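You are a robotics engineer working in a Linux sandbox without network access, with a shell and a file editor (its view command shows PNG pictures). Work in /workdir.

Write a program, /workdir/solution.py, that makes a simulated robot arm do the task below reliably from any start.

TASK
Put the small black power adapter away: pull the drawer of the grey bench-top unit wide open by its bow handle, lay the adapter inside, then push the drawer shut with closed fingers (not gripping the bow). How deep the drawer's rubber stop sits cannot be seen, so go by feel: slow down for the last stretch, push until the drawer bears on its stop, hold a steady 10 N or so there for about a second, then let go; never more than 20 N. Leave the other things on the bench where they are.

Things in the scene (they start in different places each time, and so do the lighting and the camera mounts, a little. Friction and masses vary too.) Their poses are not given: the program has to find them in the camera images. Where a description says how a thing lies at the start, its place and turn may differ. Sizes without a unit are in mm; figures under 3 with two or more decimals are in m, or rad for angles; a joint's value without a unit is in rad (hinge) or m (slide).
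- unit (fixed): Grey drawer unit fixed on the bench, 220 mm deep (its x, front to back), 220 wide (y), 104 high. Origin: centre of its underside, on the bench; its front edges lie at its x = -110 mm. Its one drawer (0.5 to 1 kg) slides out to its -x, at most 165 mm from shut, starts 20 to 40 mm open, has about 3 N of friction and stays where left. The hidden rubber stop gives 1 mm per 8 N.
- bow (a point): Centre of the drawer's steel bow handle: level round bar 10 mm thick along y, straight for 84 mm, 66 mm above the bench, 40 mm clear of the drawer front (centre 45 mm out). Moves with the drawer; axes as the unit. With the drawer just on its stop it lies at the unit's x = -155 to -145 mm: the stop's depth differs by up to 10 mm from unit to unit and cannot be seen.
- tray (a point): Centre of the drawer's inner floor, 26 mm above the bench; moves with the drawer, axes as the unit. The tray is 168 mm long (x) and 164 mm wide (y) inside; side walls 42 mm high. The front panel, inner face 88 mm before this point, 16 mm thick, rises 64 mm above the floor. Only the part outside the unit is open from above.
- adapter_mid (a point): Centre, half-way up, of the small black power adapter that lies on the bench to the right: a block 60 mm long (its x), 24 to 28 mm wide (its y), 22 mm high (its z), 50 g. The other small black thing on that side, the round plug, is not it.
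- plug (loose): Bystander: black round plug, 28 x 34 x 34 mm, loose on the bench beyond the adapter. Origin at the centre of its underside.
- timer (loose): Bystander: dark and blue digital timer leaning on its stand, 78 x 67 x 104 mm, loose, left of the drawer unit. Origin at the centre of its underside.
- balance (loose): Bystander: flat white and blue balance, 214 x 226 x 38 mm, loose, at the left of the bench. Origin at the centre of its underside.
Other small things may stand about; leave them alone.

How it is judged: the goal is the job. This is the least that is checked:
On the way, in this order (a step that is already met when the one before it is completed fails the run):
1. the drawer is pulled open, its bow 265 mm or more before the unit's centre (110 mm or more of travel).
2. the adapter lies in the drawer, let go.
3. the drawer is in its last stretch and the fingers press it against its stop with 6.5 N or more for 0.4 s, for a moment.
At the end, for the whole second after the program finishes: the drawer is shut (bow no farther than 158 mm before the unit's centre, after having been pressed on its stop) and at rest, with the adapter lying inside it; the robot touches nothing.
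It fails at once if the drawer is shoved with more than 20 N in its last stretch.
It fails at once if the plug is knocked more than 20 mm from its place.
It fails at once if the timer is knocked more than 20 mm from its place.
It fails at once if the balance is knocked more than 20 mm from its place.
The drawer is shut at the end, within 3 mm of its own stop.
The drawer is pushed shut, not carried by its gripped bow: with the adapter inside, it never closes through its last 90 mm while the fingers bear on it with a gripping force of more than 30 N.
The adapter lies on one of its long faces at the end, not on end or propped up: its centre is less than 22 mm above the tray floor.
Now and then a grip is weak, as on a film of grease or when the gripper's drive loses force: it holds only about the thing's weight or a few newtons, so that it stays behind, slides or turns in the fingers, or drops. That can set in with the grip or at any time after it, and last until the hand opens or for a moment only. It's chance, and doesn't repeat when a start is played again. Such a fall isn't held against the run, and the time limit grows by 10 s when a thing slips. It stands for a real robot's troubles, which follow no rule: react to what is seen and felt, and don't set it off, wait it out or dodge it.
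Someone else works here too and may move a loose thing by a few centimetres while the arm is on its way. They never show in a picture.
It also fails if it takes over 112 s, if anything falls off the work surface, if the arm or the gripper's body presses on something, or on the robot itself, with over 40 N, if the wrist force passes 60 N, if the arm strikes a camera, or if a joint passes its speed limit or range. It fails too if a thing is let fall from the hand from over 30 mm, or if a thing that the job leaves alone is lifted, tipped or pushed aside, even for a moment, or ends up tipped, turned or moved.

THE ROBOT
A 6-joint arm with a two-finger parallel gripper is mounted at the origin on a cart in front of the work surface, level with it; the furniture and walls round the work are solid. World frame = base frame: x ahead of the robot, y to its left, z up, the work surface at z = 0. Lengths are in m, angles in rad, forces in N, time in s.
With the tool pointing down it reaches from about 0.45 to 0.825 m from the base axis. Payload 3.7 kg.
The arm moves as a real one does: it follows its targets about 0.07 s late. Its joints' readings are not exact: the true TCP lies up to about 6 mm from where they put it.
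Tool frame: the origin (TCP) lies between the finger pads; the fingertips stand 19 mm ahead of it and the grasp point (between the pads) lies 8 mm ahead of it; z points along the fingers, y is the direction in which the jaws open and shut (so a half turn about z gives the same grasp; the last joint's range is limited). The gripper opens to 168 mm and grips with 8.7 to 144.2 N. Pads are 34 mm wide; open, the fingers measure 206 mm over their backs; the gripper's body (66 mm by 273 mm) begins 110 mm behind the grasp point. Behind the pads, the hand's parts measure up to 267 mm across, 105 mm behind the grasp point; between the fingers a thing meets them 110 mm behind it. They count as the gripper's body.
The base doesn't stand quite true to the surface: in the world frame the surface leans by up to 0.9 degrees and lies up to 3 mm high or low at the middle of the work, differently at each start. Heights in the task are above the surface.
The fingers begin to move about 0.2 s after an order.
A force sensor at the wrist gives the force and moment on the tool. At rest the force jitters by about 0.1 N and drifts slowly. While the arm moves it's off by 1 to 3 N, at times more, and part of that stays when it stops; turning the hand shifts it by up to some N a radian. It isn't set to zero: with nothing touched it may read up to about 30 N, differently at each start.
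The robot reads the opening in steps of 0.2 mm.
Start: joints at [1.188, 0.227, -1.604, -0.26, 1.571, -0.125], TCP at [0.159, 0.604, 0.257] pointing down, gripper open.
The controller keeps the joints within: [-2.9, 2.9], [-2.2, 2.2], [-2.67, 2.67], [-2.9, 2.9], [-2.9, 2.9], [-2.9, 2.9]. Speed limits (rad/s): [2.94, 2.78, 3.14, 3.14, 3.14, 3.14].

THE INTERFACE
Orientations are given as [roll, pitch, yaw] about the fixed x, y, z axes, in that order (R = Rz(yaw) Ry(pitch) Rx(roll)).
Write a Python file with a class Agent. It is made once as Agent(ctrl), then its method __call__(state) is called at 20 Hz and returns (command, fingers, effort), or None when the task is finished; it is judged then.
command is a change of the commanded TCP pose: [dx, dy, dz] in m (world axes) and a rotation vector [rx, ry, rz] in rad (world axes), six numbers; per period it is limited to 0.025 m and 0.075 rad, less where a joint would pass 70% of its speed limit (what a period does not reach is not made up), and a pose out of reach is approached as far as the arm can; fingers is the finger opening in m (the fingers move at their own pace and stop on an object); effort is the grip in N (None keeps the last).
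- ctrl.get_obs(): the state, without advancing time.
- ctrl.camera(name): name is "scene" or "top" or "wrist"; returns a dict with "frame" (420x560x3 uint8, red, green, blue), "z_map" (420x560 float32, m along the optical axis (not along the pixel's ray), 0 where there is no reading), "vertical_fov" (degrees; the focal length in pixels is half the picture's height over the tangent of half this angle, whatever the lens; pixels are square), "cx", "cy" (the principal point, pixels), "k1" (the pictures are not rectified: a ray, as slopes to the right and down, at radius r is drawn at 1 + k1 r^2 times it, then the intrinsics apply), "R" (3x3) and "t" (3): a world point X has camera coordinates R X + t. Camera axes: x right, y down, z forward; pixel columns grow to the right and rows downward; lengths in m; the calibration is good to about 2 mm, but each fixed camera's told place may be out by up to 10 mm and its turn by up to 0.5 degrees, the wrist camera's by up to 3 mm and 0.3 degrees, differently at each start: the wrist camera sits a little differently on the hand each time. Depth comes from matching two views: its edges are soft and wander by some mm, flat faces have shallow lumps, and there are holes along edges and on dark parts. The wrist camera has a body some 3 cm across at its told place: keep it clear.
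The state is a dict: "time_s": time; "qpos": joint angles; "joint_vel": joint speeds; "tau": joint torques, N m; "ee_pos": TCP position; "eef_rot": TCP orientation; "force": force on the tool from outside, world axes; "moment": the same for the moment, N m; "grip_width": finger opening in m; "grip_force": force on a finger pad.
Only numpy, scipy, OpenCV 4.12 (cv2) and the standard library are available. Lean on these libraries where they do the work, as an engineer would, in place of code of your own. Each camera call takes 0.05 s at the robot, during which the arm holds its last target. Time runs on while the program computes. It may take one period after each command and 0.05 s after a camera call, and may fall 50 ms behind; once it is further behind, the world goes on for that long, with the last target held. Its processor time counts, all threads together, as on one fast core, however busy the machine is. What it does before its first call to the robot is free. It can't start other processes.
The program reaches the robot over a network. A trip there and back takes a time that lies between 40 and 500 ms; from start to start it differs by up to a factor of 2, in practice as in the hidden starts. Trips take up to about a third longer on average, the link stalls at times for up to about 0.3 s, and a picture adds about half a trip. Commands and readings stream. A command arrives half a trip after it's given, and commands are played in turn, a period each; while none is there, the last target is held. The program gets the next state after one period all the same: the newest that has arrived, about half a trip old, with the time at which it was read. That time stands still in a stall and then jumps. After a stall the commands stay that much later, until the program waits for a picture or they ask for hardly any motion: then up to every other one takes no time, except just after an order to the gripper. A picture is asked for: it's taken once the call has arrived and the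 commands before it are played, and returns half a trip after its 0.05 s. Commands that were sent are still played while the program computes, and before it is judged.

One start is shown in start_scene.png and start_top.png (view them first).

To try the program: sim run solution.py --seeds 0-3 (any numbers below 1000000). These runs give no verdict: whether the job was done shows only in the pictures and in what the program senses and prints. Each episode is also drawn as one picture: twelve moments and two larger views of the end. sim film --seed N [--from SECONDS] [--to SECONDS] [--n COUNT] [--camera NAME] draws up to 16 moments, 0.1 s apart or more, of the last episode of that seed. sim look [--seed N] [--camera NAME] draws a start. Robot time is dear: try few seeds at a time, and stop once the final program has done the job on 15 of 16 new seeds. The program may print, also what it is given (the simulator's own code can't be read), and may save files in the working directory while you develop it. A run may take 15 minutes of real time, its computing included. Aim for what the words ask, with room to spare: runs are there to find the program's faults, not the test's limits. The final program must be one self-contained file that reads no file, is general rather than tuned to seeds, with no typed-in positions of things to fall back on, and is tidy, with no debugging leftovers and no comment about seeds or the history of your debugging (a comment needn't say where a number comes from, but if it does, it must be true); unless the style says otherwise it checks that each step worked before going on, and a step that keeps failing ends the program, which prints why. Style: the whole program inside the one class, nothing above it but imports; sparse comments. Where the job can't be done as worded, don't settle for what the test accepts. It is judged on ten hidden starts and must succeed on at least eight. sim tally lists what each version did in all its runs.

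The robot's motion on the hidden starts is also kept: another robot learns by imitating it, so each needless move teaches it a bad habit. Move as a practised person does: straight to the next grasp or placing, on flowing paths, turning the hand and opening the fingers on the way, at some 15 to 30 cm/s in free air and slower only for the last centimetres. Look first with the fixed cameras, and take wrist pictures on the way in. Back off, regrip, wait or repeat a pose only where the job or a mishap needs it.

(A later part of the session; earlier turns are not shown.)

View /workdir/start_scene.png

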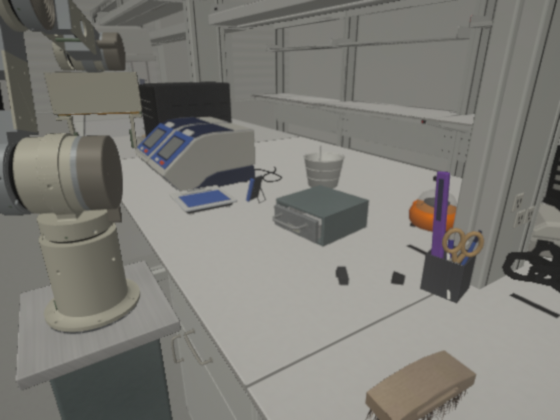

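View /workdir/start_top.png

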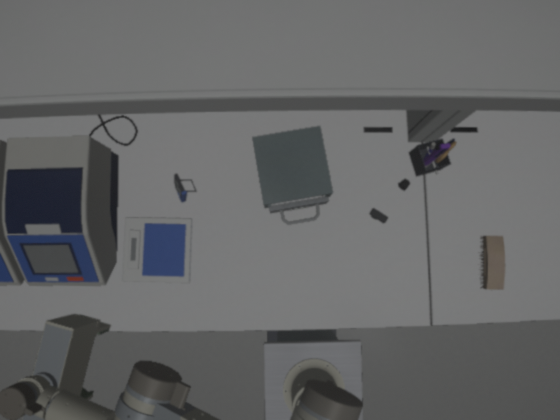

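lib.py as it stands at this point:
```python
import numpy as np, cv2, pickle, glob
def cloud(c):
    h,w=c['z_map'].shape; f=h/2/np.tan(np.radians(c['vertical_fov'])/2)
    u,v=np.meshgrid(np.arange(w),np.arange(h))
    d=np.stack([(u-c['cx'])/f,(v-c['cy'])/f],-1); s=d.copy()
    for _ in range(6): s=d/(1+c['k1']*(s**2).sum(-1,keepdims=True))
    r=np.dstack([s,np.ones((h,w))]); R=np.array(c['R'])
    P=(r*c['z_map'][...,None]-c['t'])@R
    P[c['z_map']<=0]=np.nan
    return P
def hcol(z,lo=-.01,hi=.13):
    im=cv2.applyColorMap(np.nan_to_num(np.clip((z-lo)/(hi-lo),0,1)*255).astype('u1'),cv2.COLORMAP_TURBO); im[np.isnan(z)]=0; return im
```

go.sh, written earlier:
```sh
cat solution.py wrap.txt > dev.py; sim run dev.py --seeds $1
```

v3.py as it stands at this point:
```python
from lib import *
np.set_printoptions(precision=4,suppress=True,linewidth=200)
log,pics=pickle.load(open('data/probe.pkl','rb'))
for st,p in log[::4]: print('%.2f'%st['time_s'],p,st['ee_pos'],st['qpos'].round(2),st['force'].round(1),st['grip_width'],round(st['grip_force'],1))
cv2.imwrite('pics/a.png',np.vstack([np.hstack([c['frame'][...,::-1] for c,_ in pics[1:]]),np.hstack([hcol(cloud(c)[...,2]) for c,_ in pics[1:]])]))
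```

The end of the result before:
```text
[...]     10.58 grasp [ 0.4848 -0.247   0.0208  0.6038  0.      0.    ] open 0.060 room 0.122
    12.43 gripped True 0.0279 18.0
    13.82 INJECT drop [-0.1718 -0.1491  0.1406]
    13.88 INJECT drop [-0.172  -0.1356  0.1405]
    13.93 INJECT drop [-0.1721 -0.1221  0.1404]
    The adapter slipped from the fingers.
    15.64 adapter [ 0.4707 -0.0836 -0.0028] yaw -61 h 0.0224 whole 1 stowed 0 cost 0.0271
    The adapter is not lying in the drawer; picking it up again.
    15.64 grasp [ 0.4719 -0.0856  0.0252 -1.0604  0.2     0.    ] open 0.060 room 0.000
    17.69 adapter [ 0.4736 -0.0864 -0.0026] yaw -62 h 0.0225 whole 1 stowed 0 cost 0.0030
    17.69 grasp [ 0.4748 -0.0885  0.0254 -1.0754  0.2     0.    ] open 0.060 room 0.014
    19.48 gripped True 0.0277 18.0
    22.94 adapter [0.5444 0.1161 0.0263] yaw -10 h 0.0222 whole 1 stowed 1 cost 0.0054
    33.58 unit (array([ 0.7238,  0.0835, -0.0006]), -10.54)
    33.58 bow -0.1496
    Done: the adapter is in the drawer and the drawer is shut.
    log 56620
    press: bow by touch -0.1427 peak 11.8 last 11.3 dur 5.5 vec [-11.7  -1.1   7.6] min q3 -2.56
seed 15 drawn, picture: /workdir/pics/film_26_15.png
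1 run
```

```bash
cd /workdir; cat > off3.py <<'E'
from lib import *
np.set_printoptions(precision=4,suppress=True)
exec(open('solution.py').read())
def see(p):
    n,c,st,u,b=p
    class C:
        def get_obs(s): return st
        def camera(s,n): return c
    a=Agent(C());a.sense(st);a.pose=a.measured_pose();a.unit=u;a.bow=b;return a,a.look(n)
out=[]
for f in sorted(glob.glob('data/run*')):
  log,pics,U=pickle.load(open(f,'rb'));w=[p for p in pics if p[0]=='wrist']
  P=[l for l in log if 'press' in l[2]][-1][0]['ee_pos']
  a,v=see(w[-1]);a.unit=a.find_unit(v,a.unit);bow=a.find_bow(v)
  a,v=see(w[-2]);e1=a.to_unit(P)[0]+.022-.0012-bow
  u=a.find_unit(v,a.unit)
  if u is None: print(f,e1,None);continue
  d=a.to_unit(u.origin);dy=u.yaw-a.unit.yaw;a.unit=u;e2=a.to_unit(P)[0]+.022-.0012-bow
  print(f,np.array([e1,e2]),d,round(dy,4));out.append([e1,e2])
print(np.mean(out,0),np.std(out,0))
log,pics,U=pickle.load(open('data/run_20717.pkl','rb'));a,v=see(pics[4]);ad=a.find_adapter(v);a.tall=np.zeros((0,3))
for y in(-.111,-.102):
  ad.base=a.at_unit(-.184,0,y=y)[:3];ad.yaw=a.unit.yaw;g=a.plan_grasp(ad,a.obstacles(ad,v),.5);print(g.pose,g.opening,g.room)
E
python3 off3.py
```

```text
data/run_01314.pkl [0.0013 0.0016] [-0.0003  0.0026  0.    ] -0.0002
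data/run_13318.pkl [ 0.0024 -0.0001] [0.0024 0.0021 0.0002] -0.0024
data/run_19402.pkl [0.0003 0.0013] [-0.0013  0.0026 -0.0008] -0.0015
data/run_20717.pkl [-0.     -0.0011] [ 0.0012 -0.0008  0.0005] 0.0001
data/run_22984.pkl [0.001  0.0003] [0.001  0.0019 0.0008] -0.001
data/run_31115.pkl [ 0.002  -0.0007] [0.0029 0.0004 0.0008] -0.0009
data/run_38809.pkl [ 0.003  -0.0014] [0.0046 0.0001 0.0013] -0.0
data/run_40530.pkl [ 0.0025 -0.0009] [ 0.0032  0.0022 -0.0004] -0.0009
data/run_41074.pkl [0.004  0.0013] [0.0029 0.0042 0.001 ] 0.0001
data/run_56071.pkl [0.0039 0.0007] [0.0033 0.0043 0.0004] -0.0027
data/run_56620.pkl [ 0.0057 -0.0014] [ 0.0071  0.0038 -0.0002] -0.0006
data/run_62088.pkl [ 0.001 -0.003] [ 0.0041 -0.0014  0.0016] -0.0002
data/run_67896.pkl [ 0.0014 -0.0003] [0.0019 0.001  0.0005] -0.0002
data/run_70330.pkl [ 0.0001 -0.0007] [ 0.0012 -0.0012  0.0013] -0.0007
data/run_72927.pkl [ 0.0019 -0.0012] [ 0.0031 -0.0003  0.0007] -0.0009
data/run_88746.pkl [0.0014 0.001 ] [0.0007 0.0025 0.0007] 0.0006
[ 0.002  -0.0003] [0.0015 0.0012]
[ 0.5546 -0.0857  0.0255  1.4732  0.      0.    ] 0.094 0.002858133767150872
[ 0.5552 -0.0792  0.0286 -1.6684  0.2     0.    ] 0.094 -0.005223136398070039
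```

```bash
cd /workdir; sed -n 1,345p solution.py; awk 'length>102{print FNR": "length}' solution.py
```

```bash
cd /workdir; sim run solution.py --seeds 100-107
```

```text
from collections import deque
from itertools import product
from types import SimpleNamespace

import cv2
import numpy as np
from scipy.ndimage import convolve1d
from scipy.optimize import least_squares
from scipy.spatial.transform import Rotation


class Agent:
    """Opens the drawer, lays the adapter in it and pushes it shut by feel.

    A pose is [x, y, z, yaw, pitch, roll] of the TCP; with no pitch or roll the fingers point down.
    The steps are generators that yield one command per period.
    """

    DT = 0.05
    SPEED, TURN_RATE = 0.27, 1.1
    MIN_REACH, WRIST_LENGTH = 0.40, 0.294
    TIP, PAD_HALF, FINGER = 0.019, 0.017, 0.019
    UNIT_HALF, UNIT_TOP = 0.110, 0.104
    BOW_Z, BOW_RADIUS, BOW_TO_TRAY = 0.066, 0.005, 0.061
    BOW_OPEN, BOW_OPEN_ENOUGH, BOW_FIRST_STOP = -0.298, -0.283, -0.155
    TRAY_Z, TRAY_HALF = 0.026, 0.082
    TRAVEL_Z = 0.14
    PRESS, STOP_STIFFNESS = 10.5, 8000.0

    def __init__(self, ctrl):
        self.ctrl = ctrl
        self.rays = {}
        self.forces = deque(maxlen=4)
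        self.widths = deque(maxlen=3)
        self.state = self.pose = self.fingers = None
        self.unit = self.bow = self.tall = None
        self.effort = 15.0
        self.script = self.job()

    def __call__(self, state):
        self.sense(state)
        try:
            return next(self.script, None)
        except RuntimeError as why:
            print(f"Stopped: {why}")
            return None

    # ---- the job

    def job(self):
        self.pose = self.measured_pose()
        self.fingers = self.state["grip_width"]
        adapter = self.survey()
        yield from self.open_drawer(adapter)
        yield from self.stow(adapter)
        yield from self.shut_drawer()
        print("Done: the adapter is in the drawer and the drawer is shut.")

    def survey(self):
        for name in ("top", "scene", "top"):
            view = self.look(name)
            self.unit = self.find_unit(view)
            if self.unit is None:
                continue
            self.bow = self.find_bow(view)
            adapter = None if self.bow is None else self.find_adapter(view)
            if adapter is not None:
                tall = view.points[view.solid & (view.height > 0.045) & (view.height < 0.5)]
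                self.tall = self.thin(tall[tall[:, 0] > 0.35])
                return adapter
        raise RuntimeError("the fixed cameras do not show the unit, its bow and the adapter")

    def open_drawer(self, adapter):
        across = np.pi / 2
        self.fingers = 0.031
        yield from self.move((self.at_unit(self.bow, self.TRAVEL_Z + 0.015, across), self.SPEED),
                             blend=0.7)
        rough = self.unit
        self.measure_drawer()
        if self.unit is rough:
            raise RuntimeError("the wrist camera does not show the unit")
        shift = self.unit.origin - rough.origin
        self.tall += shift
        adapter.base += shift

        for _ in range(4):
            z = self.BOW_Z + 0.004
            on_bow = self.at_unit(self.bow, z, across, roll=self.lean(self.bow))
            reached = yield from self.move((on_bow + [0, 0, 0.05, 0, 0, 0], 0.15), (on_bow, 0.08),
                                           stop=self.bump(12), grip=0.0)
            if reached and (yield from self.gripped(0.006, 0.015)):
                wide_open = self.at_unit(self.BOW_OPEN, z, across, roll=self.lean(self.BOW_OPEN))
                yield from self.move((wide_open, 0.14), blend=0.8,
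                                     stop=self.bump(30), brake=lambda: not self.holds(0.006, 0.03))
                if self.holds(0.006, 0.015):
                    self.bow = self.to_unit(self.pose[:3])[0]
            yield from self.release(0.020)
            if self.bow < self.BOW_OPEN_ENOUGH:
                return
            print("The drawer did not come all the way; looking at the bow again.")
            yield from self.move((self.raised(self.pose), 0.15))
            self.fingers = 0.031
            self.measure_drawer()
            if self.bow < self.BOW_OPEN_ENOUGH:
                return
            yield from self.wait(lambda: self.holds(0.0, 0.036), 1.5)
        raise RuntimeError("the drawer would not come open")

    def measure_drawer(self):
        for _ in range(3):
            view = self.look("wrist")
            self.unit = self.find_unit(view, self.unit) or self.unit
            bow = self.find_bow(view)
            if bow is not None:
                self.bow = bow
                return
        raise RuntimeError("the wrist camera does not show the bow")

    def stow(self, adapter):
        for _ in range(5):
            grasp = yield from self.pick(adapter)
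            if grasp is not None:
                yield from self.place(grasp)
            adapter = yield from self.locate_adapter()
            if adapter.stowed:
                return
            print("The adapter is not lying in the drawer; picking it up again.")
        raise RuntimeError("the adapter could not be laid in the drawer")

    def pick(self, adapter):
        obstacles = self.obstacles(adapter)
        grasp = self.plan_grasp(adapter, obstacles)
        for _ in range(3):
            yield from self.approach(grasp, obstacles)
            view = self.look("wrist")
            adapter = self.find_adapter(view, near=adapter.base)
            if adapter is None:
                return None
            obstacles = self.obstacles(adapter, view)
            grasp = self.plan_grasp(adapter, obstacles, caution=0.5)
            well_seen = adapter.whole or np.linalg.norm((grasp.view - self.pose)[:2]) < 0.012
            if well_seen and np.abs(grasp.pose - self.pose)[3:].max() < 0.8:
                break
        if grasp.room < -0.006:
            raise RuntimeError("there is no room for the hand round the adapter")
        self.fingers, self.effort = grasp.opening, 18.0
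        reached = yield from self.move((grasp.above, 0.15), (grasp.pose, 0.07),
                                       stop=self.bump(10), grip=0.0)
        if reached and (yield from self.gripped(grasp.span - 0.010, grasp.span + 0.010)):
            return grasp
        self.fingers = grasp.opening
        yield from self.wait(lambda: self.state["grip_width"] > grasp.opening - 0.008, 1.5)
        yield from self.move((grasp.above, 0.15), (grasp.view, 0.15))
        return None

    def approach(self, grasp, obstacles):
        start, goal = self.pose, grasp.view
        routes = []
        if np.linalg.norm((goal - start)[:2]) < 0.12:
            routes.append([np.r_[start[:2], max(start[2], goal[2]), start[3:]], goal])
        for share, inward in product((0.7, 1.0), (0.0, 0.04, 0.08)):
            via = self.raised(np.r_[(start + share * (goal - start))[:3], goal[3:]], inward)
            routes.append([self.raised(start), via, goal])
        route, _ = self.first_clear(routes, lambda r: self.room(r, grasp.opening, obstacles))

        def open_when_clear():
            if self.pose[2] > route[0][2] - 0.02:
                self.fingers = grasp.opening

        yield from self.move(*[(pose, self.SPEED) for pose in route], each=open_when_clear)

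    def place(self, grasp):
        middle = (self.bow + self.BOW_TO_TRAY - self.UNIT_HALF) / 2
        goal = self.at_unit(middle, self.TRAY_Z + grasp.release_height, pitch=grasp.release_pitch)
        over = self.raised(goal)
        routes = []
        for share, inward in product((0.15, 0.0), (0.0, 0.04, 0.08)):
            via = self.raised(grasp.pose + share * (goal - grasp.pose), inward)
            routes.append([grasp.above, via, over])
        route, _ = self.first_clear(routes, lambda r: self.room(r, grasp.opening, grasp.obstacles))

        def lost():
            return self.state["grip_width"] < grasp.span - 0.011

        near = goal + [0, 0, 0.016, 0, 0, 0]
        touched = self.bump(9)
        yield from self.move((route[0], 0.15), (route[1], self.SPEED), (over, self.SPEED),
                             (near, 0.16), (goal, 0.035), brake=lost,
                             stop=lambda: np.linalg.norm(self.pose - goal) < 0.05 and touched())
        if lost():
            print("The adapter slipped from the fingers.")
        yield from self.release(0.06 if lost() else 0.028)

    def locate_adapter(self):
        """Looks from where the hand is, and only moves it if the adapter is hidden."""
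        for attempt in range(3):
            for name in ("wrist", "top", "scene"):
                near = self.pose[:3] if name == "wrist" else None
                adapter = self.find_adapter(self.look(name), near)
                if adapter is not None:
                    return adapter
            up = self.raised(self.pose) + [0, 0, 0.06, 0, 0, 0]
            aside = self.at_unit(-0.24, self.TRAVEL_Z + 0.06, y=0.2 * attempt)
            if attempt < 2:
                yield from self.move((up, self.SPEED), (aside, self.SPEED))
        raise RuntimeError("the adapter is nowhere to be seen")

    def shut_drawer(self):
        rest = np.array(self.state["force"])
        reach, z = self.PAD_HALF + self.BOW_RADIUS, self.BOW_Z + 0.004
        before = self.bow - reach - 0.014

        def at(x, height=z):
            return self.at_unit(x, height, pitch=self.lean(before))

        def blocked():
            return np.min((rest - self.forces)[-2:] @ self.unit.axes[:, 0]) > 12

        def close_when_clear():
            if self.to_unit(self.pose[:3])[2] > 0.075:
                self.fingers, self.effort = 0.0, 12.0

        slow = self.BOW_FIRST_STOP - reach - 0.003
        legs = [(self.raised(self.pose), 0.2), (at(before, self.TRAVEL_Z - 0.01), 0.25),
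                (at(before), 0.15), (at(self.bow - reach + 0.010), 0.05)]
        for _ in range(3):
            if self.bow - reach < slow - 0.02:
                legs.append((at(slow - 0.012), 0.14))
            free = yield from self.move(*legs, (at(slow), 0.025), each=close_when_clear,
                                        stop=blocked, run_on=True)
            pressed = free and (yield from self.press(rest))
            x = self.to_unit(self.state["ee_pos"])[0]
            yield from self.move((at(x - 0.015), 0.06), (at(x - 0.025, 0.125), 0.15))
            unit = self.unit
            self.measure_drawer()
            self.unit = unit
            if pressed and self.bow > self.BOW_FIRST_STOP - 0.005:
                return
            print("The drawer is not on its stop; pushing again.")
            legs = [(at(self.bow - reach - 0.014), 0.1)]
        raise RuntimeError("the drawer would not shut")

    def press(self, rest):
        """Creeps up to the stop and holds the pressing force on it for a second."""
        inward = self.unit.axes[:, 0]
        start = self.pose[:3].copy()
        held, sliding = 0.0, []
        for _ in range(int(14 / self.DT)):
            felt = self.state["force"] - rest
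            force = -felt @ inward
            sliding.append(min(force, 4.5))
            if force > np.median(sliding) + 1.5:
                step = 0.1 * (self.PRESS - force) / self.STOP_STIFFNESS * inward
            else:
                # Travel ordered but not yet felt is kept too short to overload the stop.
                lead = (self.pose[:3] - self.state["ee_pos"]) @ inward
                drag = felt + force * inward
                step = (0.0035 if lead < 0.0016 else 0.001) * self.DT * inward + 6e-6 * drag
            held = held + self.DT if abs(force - self.PRESS) < 1.8 else 0.0
            if held > 0.8:
                return True
            if (self.pose[:3] - start) @ inward > 0.03:
                break
            yield self.command(self.pose + np.r_[step, 0, 0, 0])
        return False

    # ---- motion and touch

    def sense(self, state):
        if self.state is None or state["time_s"] > self.state["time_s"]:
            self.forces.append(state["force"])
            self.widths.append(state["grip_width"])
        self.state = state

    def measured_pose(self):
        roll, pitch, yaw = self.state["eef_rot"]
        return np.r_[self.state["ee_pos"], yaw, pitch, roll % (2 * np.pi) - np.pi]

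    @staticmethod
    def attitude(pose):
        return Rotation.from_euler("xyz", [np.pi + pose[5], pose[4], pose[3]])

    def command(self, pose):
        turn = (self.attitude(pose) * self.attitude(self.pose).inv()).as_rotvec()
        change = np.r_[pose[:3] - self.pose[:3], turn]
        self.pose = pose
        return change, self.fingers, self.effort

    def move(self, *legs, blend=0.55, stop=None, brake=None, each=None, grip=None, run_on=False):
        """Flows through (pose, speed) legs; returns False if it was cut short.

        stop() halts it at once and brake() gently; run_on hands over before it is quite at rest.
        grip is an opening ordered just before arrival, as the fingers are slow to start.
        """
        poses, times = [self.pose], [0.0]
        for pose, speed in legs:
            change = pose - poses[-1]
            times.append(times[-1] + max(np.linalg.norm(change[:3]) / speed,
                                         np.linalg.norm(change[3:]) / self.TURN_RATE, 1e-3))
            poses.append(pose)
        half = int(blend / self.DT / 2)
        ticks = np.arange(1 - half, np.ceil(times[-1] / self.DT) + half + 1) * self.DT
        path = np.column_stack([np.interp(ticks, times, column) for column in np.transpose(poses)])
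        window = np.hanning(2 * half + 3)
        path = convolve1d(path, window / window.sum(), axis=0, mode="nearest")
        for i, pose in enumerate(path[:-2] if run_on else path):
            if stop is not None and stop():
                return False
            if brake is not None and brake():
                for step in np.outer((0.8, 0.6, 0.4, 0.2), pose - self.pose):
                    yield self.command(self.pose + step)
                return False
            if each is not None:
                each()
            if grip is not None and i >= len(path) - 4:
                self.fingers = grip
            yield self.command(pose)
        return True

    def wait(self, done, timeout):
        for _ in range(int(timeout / self.DT)):
            if done():
                return
            yield self.command(self.pose)

    def bump(self, limit):
        rest = np.mean(self.forces, axis=0)
        return lambda: np.linalg.norm(self.state["force"] - rest) > limit

    def holds(self, least, most):
        return least < self.state["grip_width"] < most

    def gripped(self, least, most):
        def closed():
            firm = self.state["grip_force"] > 0.5 * self.effort
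            return self.state["grip_width"] < most and (firm or np.ptp(self.widths) < 4e-4)

        yield from self.wait(closed, 1.8)
        return self.holds(least, most)

    def release(self, extra):
        width = self.state["grip_width"]
        self.fingers = min(width + extra, 0.168)
        yield from self.wait(lambda: self.state["grip_width"] > self.fingers - 0.7 * extra, 1.5)
```

```text
seed 100: ran (28.49 s, 0.07 s of it while the program computed)
  peaks (forces smoothed over 0.04 s; joint_speed as a share of its limit): {'wrist_N': 12.19, 'joint_speed': 0.3}
  printed:
    Done: the adapter is in the drawer and the drawer is shut.
seed 101: ran (28.2 s, 0.08 s of it while the program computed)
  peaks (forces smoothed over 0.04 s; joint_speed as a share of its limit): {'wrist_N': 12.85, 'joint_speed': 0.28}
  printed:
    Done: the adapter is in the drawer and the drawer is shut.
seed 102: ran (28.07 s, 0.07 s of it while the program computed)
  peaks (forces smoothed over 0.04 s; joint_speed as a share of its limit): {'wrist_N': 12.68, 'joint_speed': 0.31}; upsets: ['adapter was moved 26 mm at 9.2 s']
  printed:
    Done: the adapter is in the drawer and the drawer is shut.
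seed 103: ran (29.69 s, 0.07 s of it while the program computed)
  peaks (forces smoothed over 0.04 s; joint_speed as a share of its limit): {'wrist_N': 13.99, 'joint_speed': 0.35}
  printed:
    Done: the adapter is in the drawer and the drawer is shut.
seed 104: ran (26.84 s, 0.12 s of it while the program computed)
  peaks (forces smoothed over 0.04 s; joint_speed as a share of its limit): {'wrist_N': 14.22, 'joint_speed': 0.25}
  printed:
    Done: the adapter is in the drawer and the drawer is shut.
seed 105: ran (32.51 s, 0.18 s of it while the program computed)
  peaks (forces smoothed over 0.04 s; joint_speed as a share of its limit): {'wrist_N': 13.43, 'joint_speed': 0.26}; upsets: ['adapter was moved 29 mm at 9.3 s']
  printed:
    The adapter slipped from the fingers.
    The adapter is not lying in the drawer; picking it up again.
    Done: the adapter is in the drawer and the drawer is shut.
seed 106: ran (30.96 s, 0.14 s of it while the program computed)
  peaks (forces smoothed over 0.04 s; joint_speed as a share of its limit): {'wrist_N': 13.73, 'joint_speed': 0.31}
  printed:
    Done: the adapter is in the drawer and the drawer is shut.
seed 107: ran (29.44 s, 0.13 s of it while the program computed)
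  peaks (forces smoothed over 0.04 s; joint_speed as a share of its limit): {'wrist_N': 12.89, 'joint_speed': 0.37}
  printed:
    Done: the adapter is in the drawer and the drawer is shut.
seed 100 drawn, picture: /workdir/pics/film_34_100.png
seed 101 drawn, picture: /workdir/pics/film_34_101.png
seed 102 drawn, picture: /workdir/pics/film_34_102.png
seed 103 drawn, picture: /workdir/pics/film_34_103.png
seed 104 drawn, picture: /workdir/pics/film_34_104.png
seed 105 drawn, picture: /workdir/pics/film_34_105.png
seed 106 drawn, picture: /workdir/pics/film_34_106.png
seed 107 drawn, picture: /workdir/pics/film_34_107.png
8 run
```

```bash
cd /workdir; sim run solution.py --seeds 108-115 | grep -v drawn; python3 - <<'E'
import cv2,glob,numpy as np
T=[]
for s in range(100,116):
    im=cv2.imread(sorted(glob.glob(f'pics/film_*_{s}.png'))[-1])
    t=np.hstack([im[225:450,900:1200],cv2.resize(im[675:],(600,225),interpolation=cv2.INTER_AREA)]);cv2.putText(t,str(s),(305,215),0,.7,(0,255,255),2);T.append(t)
cv2.imwrite('pics/a.png',np.hstack([np.vstack(T[:8]),np.vstack(T[8:])]))
E
sim film --seed 105 --from 13 --to 23 --n 16 --camera wrist
```

View /workdir/pics/a.png

```text
seed 108: ran (29.06 s, 0.14 s of it while the program computed)
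  peaks (forces smoothed over 0.04 s; joint_speed as a share of its limit): {'wrist_N': 13.95, 'joint_speed': 0.35}; upsets: ['adapter was moved 27 mm at 10.5 s']
  printed:
    Done: the adapter is in the drawer and the drawer is shut.
seed 109: ran (27.36 s, 0.13 s of it while the program computed)
  peaks (forces smoothed over 0.04 s; joint_speed as a share of its limit): {'wrist_N': 11.84, 'joint_speed': 0.32}
  printed:
    Done: the adapter is in the drawer and the drawer is shut.
seed 110: ran (26.74 s, 0.12 s of it while the program computed)
  peaks (forces smoothed over 0.04 s; joint_speed as a share of its limit): {'wrist_N': 11.61, 'joint_speed': 0.5}
  printed:
    Done: the adapter is in the drawer and the drawer is shut.
seed 111: ran (33.62 s, 0.33 s of it while the program computed)
  peaks (forces smoothed over 0.04 s; joint_speed as a share of its limit): {'wrist_N': 12.34, 'joint_speed': 0.35}
  printed:
    Done: the adapter is in the drawer and the drawer is shut.
seed 112: ran (25.97 s, 0.06 s of it while the program computed)
  peaks (forces smoothed over 0.04 s; joint_speed as a share of its limit): {'wrist_N': 12.78, 'joint_speed': 0.5}
  printed:
    Done: the adapter is in the drawer and the drawer is shut.
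seed 113: ran (26.51 s, 0.23 s of it while the program computed)
  peaks (forces smoothed over 0.04 s; joint_speed as a share of its limit): {'wrist_N': 12.32, 'joint_speed': 0.5}
  printed:
    Done: the adapter is in the drawer and the drawer is shut.
seed 114: ran (29.15 s, 0.27 s of it while the program computed)
  peaks (forces smoothed over 0.04 s; joint_speed as a share of its limit): {'wrist_N': 13.25, 'joint_speed': 0.46}
  printed:
    Done: the adapter is in the drawer and the drawer is shut.
seed 115: ran (26.27 s, 0.13 s of it while the program computed)
  peaks (forces smoothed over 0.04 s; joint_speed as a share of its limit): {'wrist_N': 12.67, 'joint_speed': 0.33}
  printed:
    Done: the adapter is in the drawer and the drawer is shut.
8 run
picture: /workdir/pics/part_0_105.png
```

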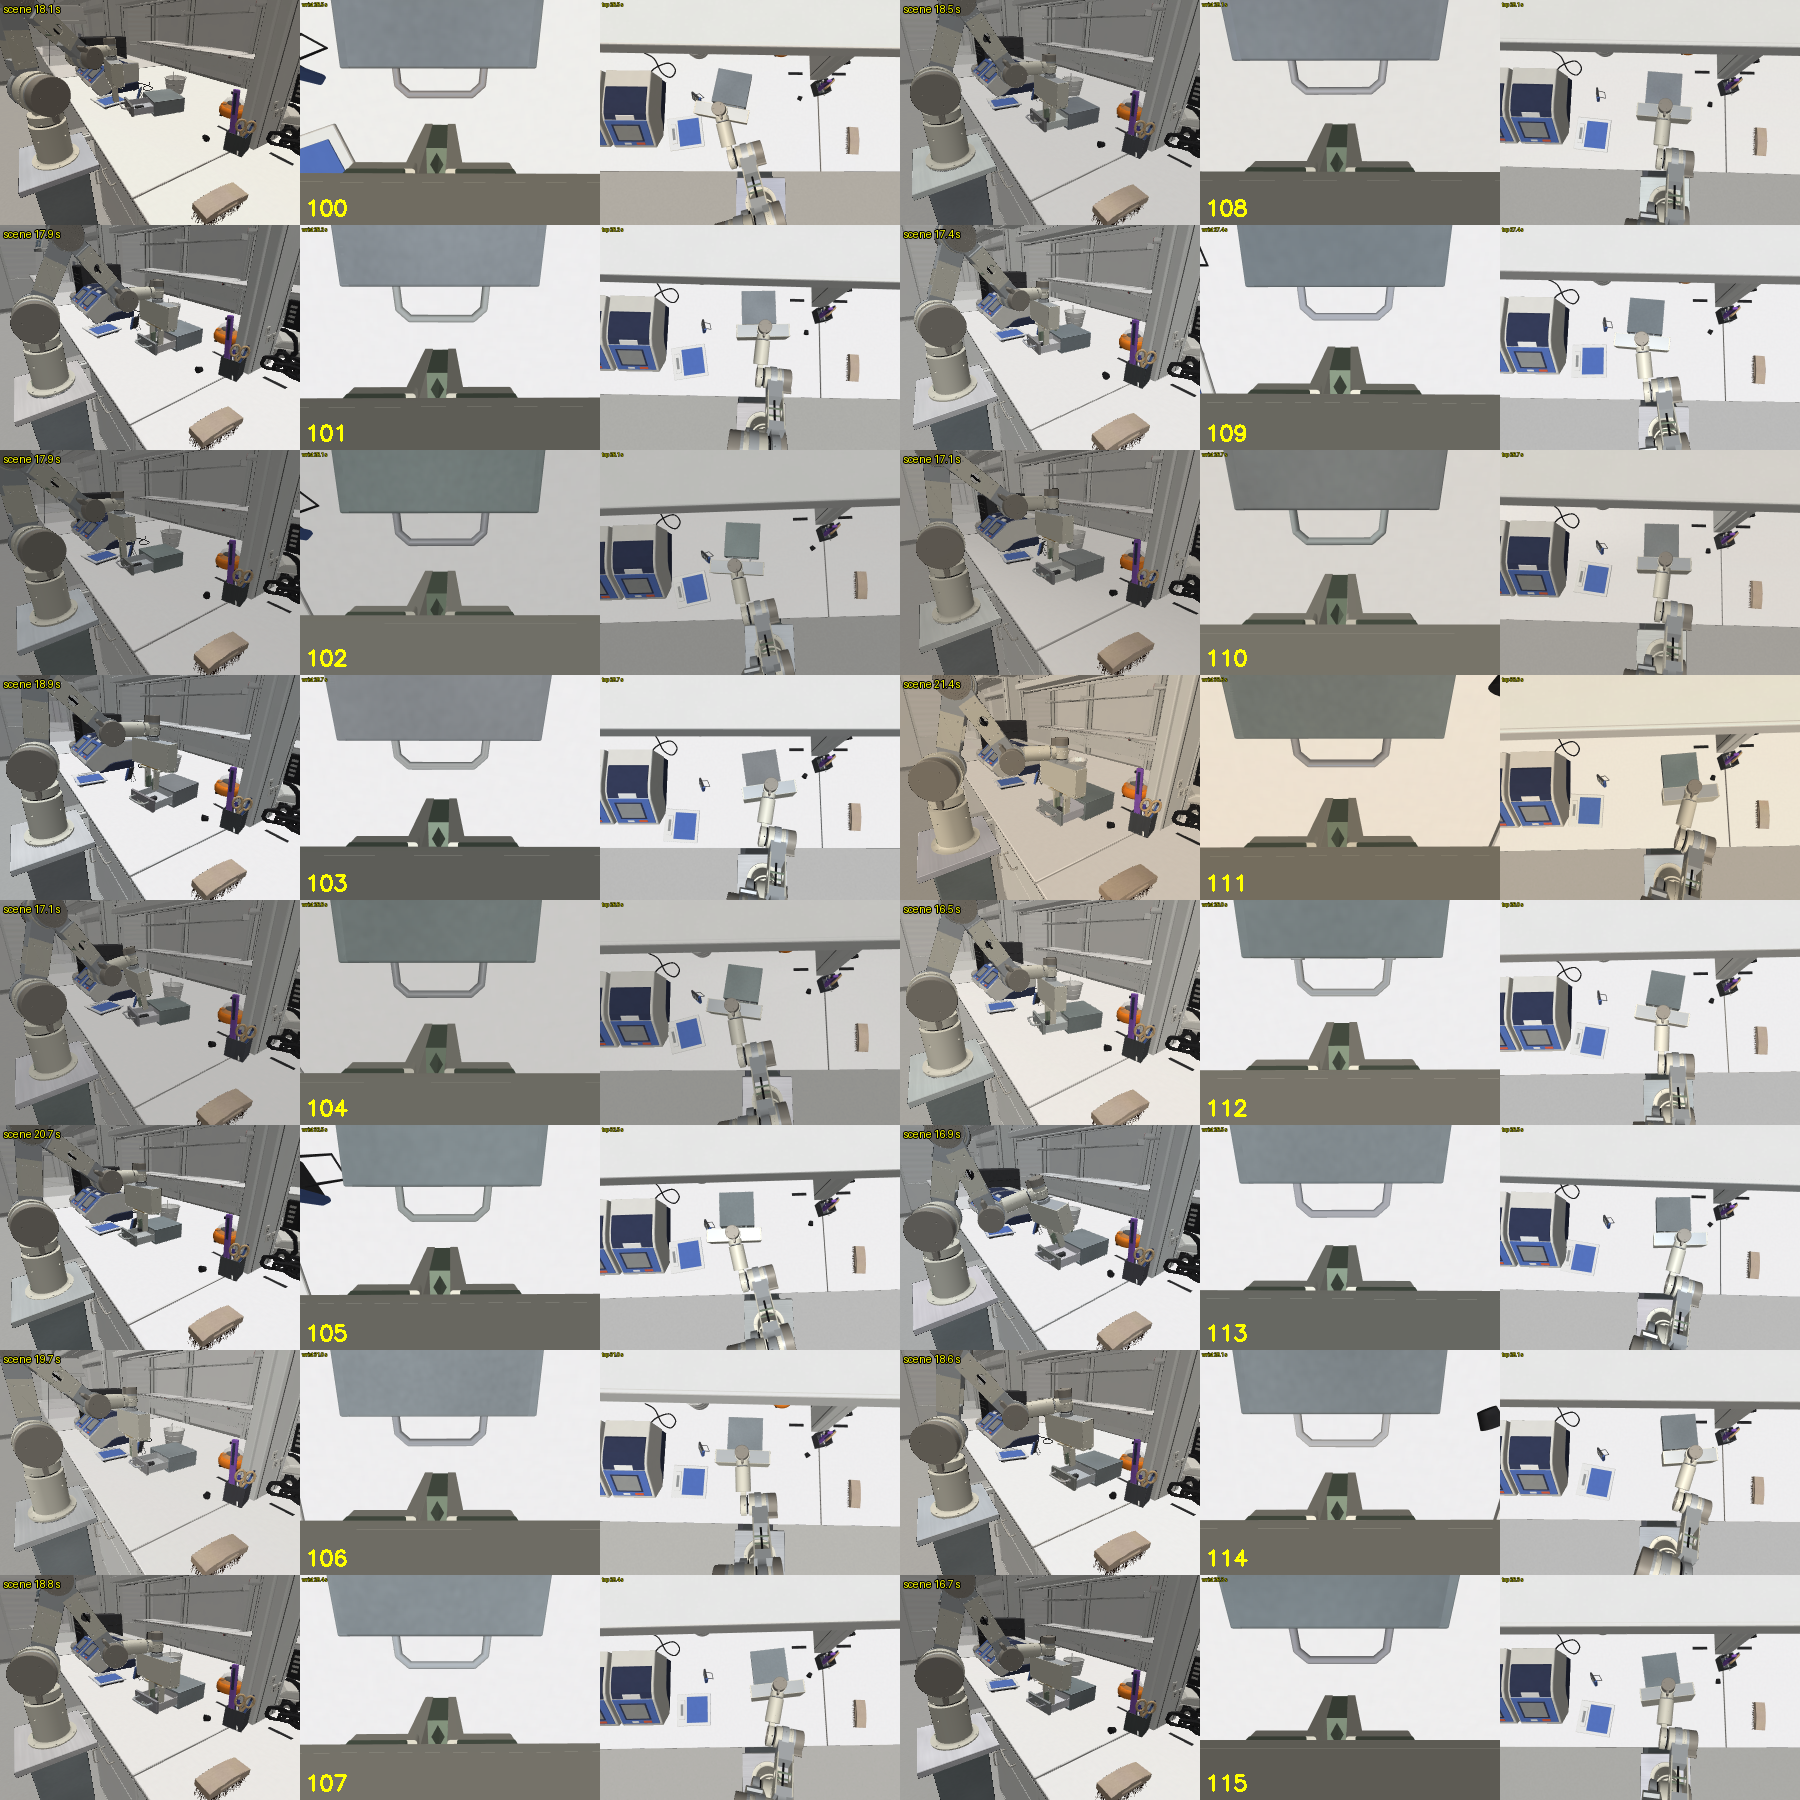

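```bash
cd /workdir; p=$(sim film --seed 111 --from 8 --to 21 --n 16 --camera scene | awk '{print $2}'); cp $p pics/b.png; sim tally; mkdir -p dev; mv cap.py probe.py v*.py off*.py inj* kin.py tr.py ed.py lib.py dev.py go.sh wrap.txt data dev/; ls
```

View /workdir/pics/b.png

View /workdir/pics/part_0_105.png

```text
version 1, cap.py: 6 runs, on seeds 0-5; peak wrist force 0 N, highest fall 0 mm, largest shift of a thing to be left alone 1 mm
version 2, probe.py: 1 runs, on seeds 4; peak wrist force 2 N, highest fall 0 mm, largest shift of a thing to be left alone 0 mm
version 3, dev.py: 1 runs, on seeds 4; peak wrist force 14 N, highest fall 0 mm, largest shift of a thing to be left alone 0 mm
version 4, dev.py: 5 runs, on seeds 0-3,5; peak wrist force 18 N, highest fall 0 mm, largest shift of a thing to be left alone 1 mm
version 5, dev.py: 4 runs, on seeds 5-8; peak wrist force 26 N, highest fall 0 mm, largest shift of a thing to be left alone 1 mm
version 6, dev.py: 4 runs, on seeds 7,9-11; peak wrist force 13 N, highest fall 0 mm, largest shift of a thing to be left alone 1 mm
version 7, inj_12.py: 1 runs, on seeds 12; peak wrist force 16 N, highest fall 80 mm, largest shift of a thing to be left alone 0 mm
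version 8, inj_13.py: 1 runs, on seeds 13; peak wrist force 19 N, highest fall 84 mm, largest shift of a thing to be left alone 1 mm
version 9, inj_14.py: 1 runs, on seeds 14; peak wrist force 13 N, highest fall 24 mm, largest shift of a thing to be left alone 1 mm
version 10, inj_13.py: 1 runs, on seeds 13; peak wrist force 17 N, highest fall 59 mm, largest shift of a thing to be left alone 1 mm
version 11, inj_15.py: 1 runs, on seeds 15; peak wrist force 18 N, highest fall 64 mm, largest shift of a thing to be left alone 1 mm
version 12, solution.py as it stands: 16 runs, on seeds 100-115; peak wrist force 14 N, highest fall 0 mm, largest shift of a thing to be left alone 1 mm
dev
pics
solution.py
start_scene.png
start_top.png
```

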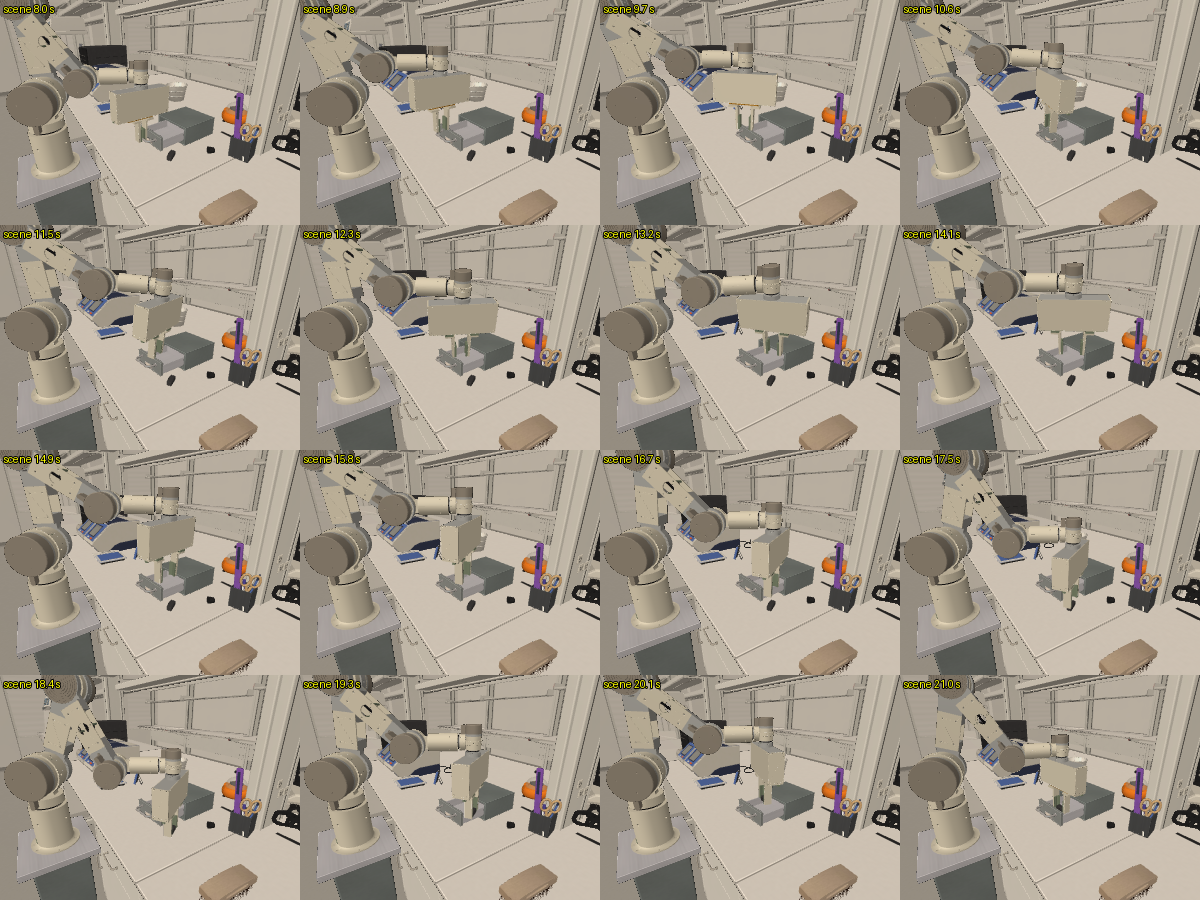

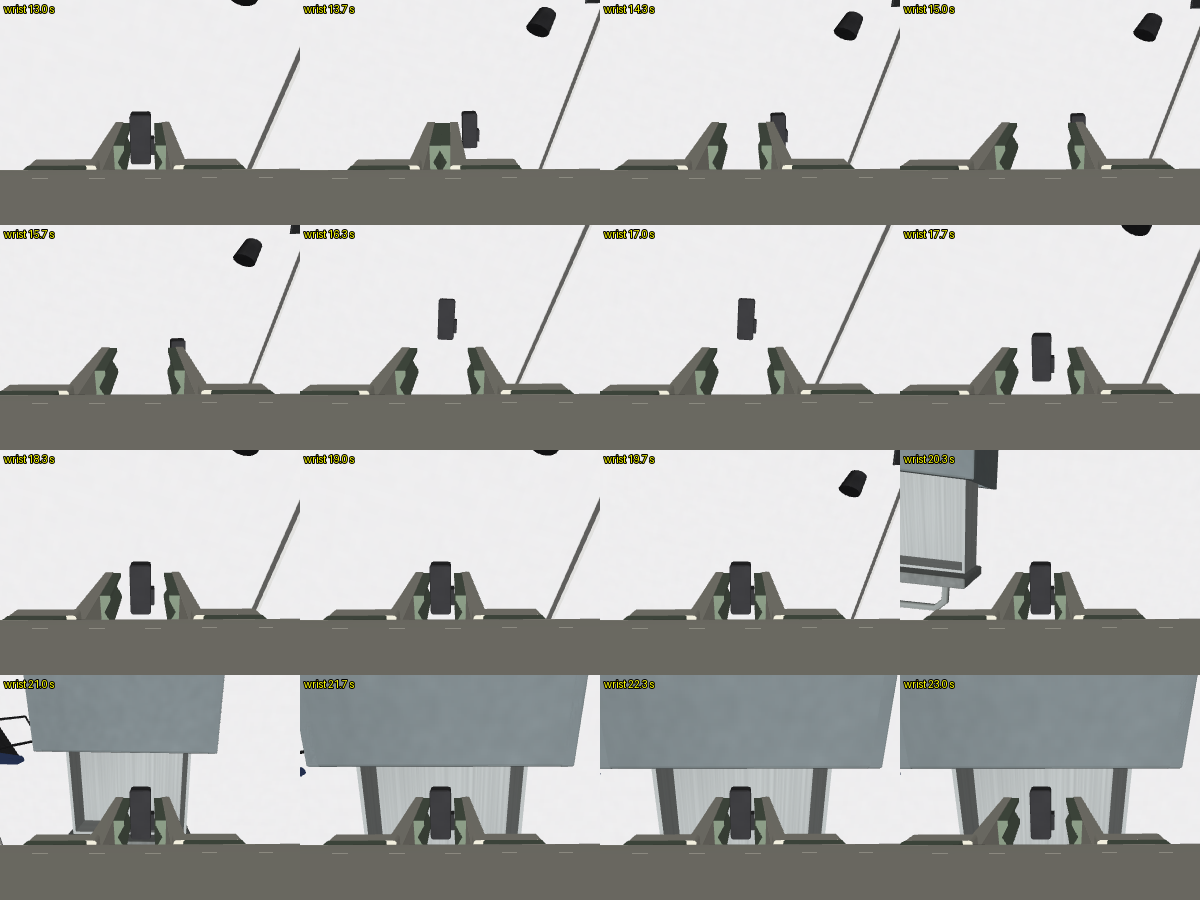

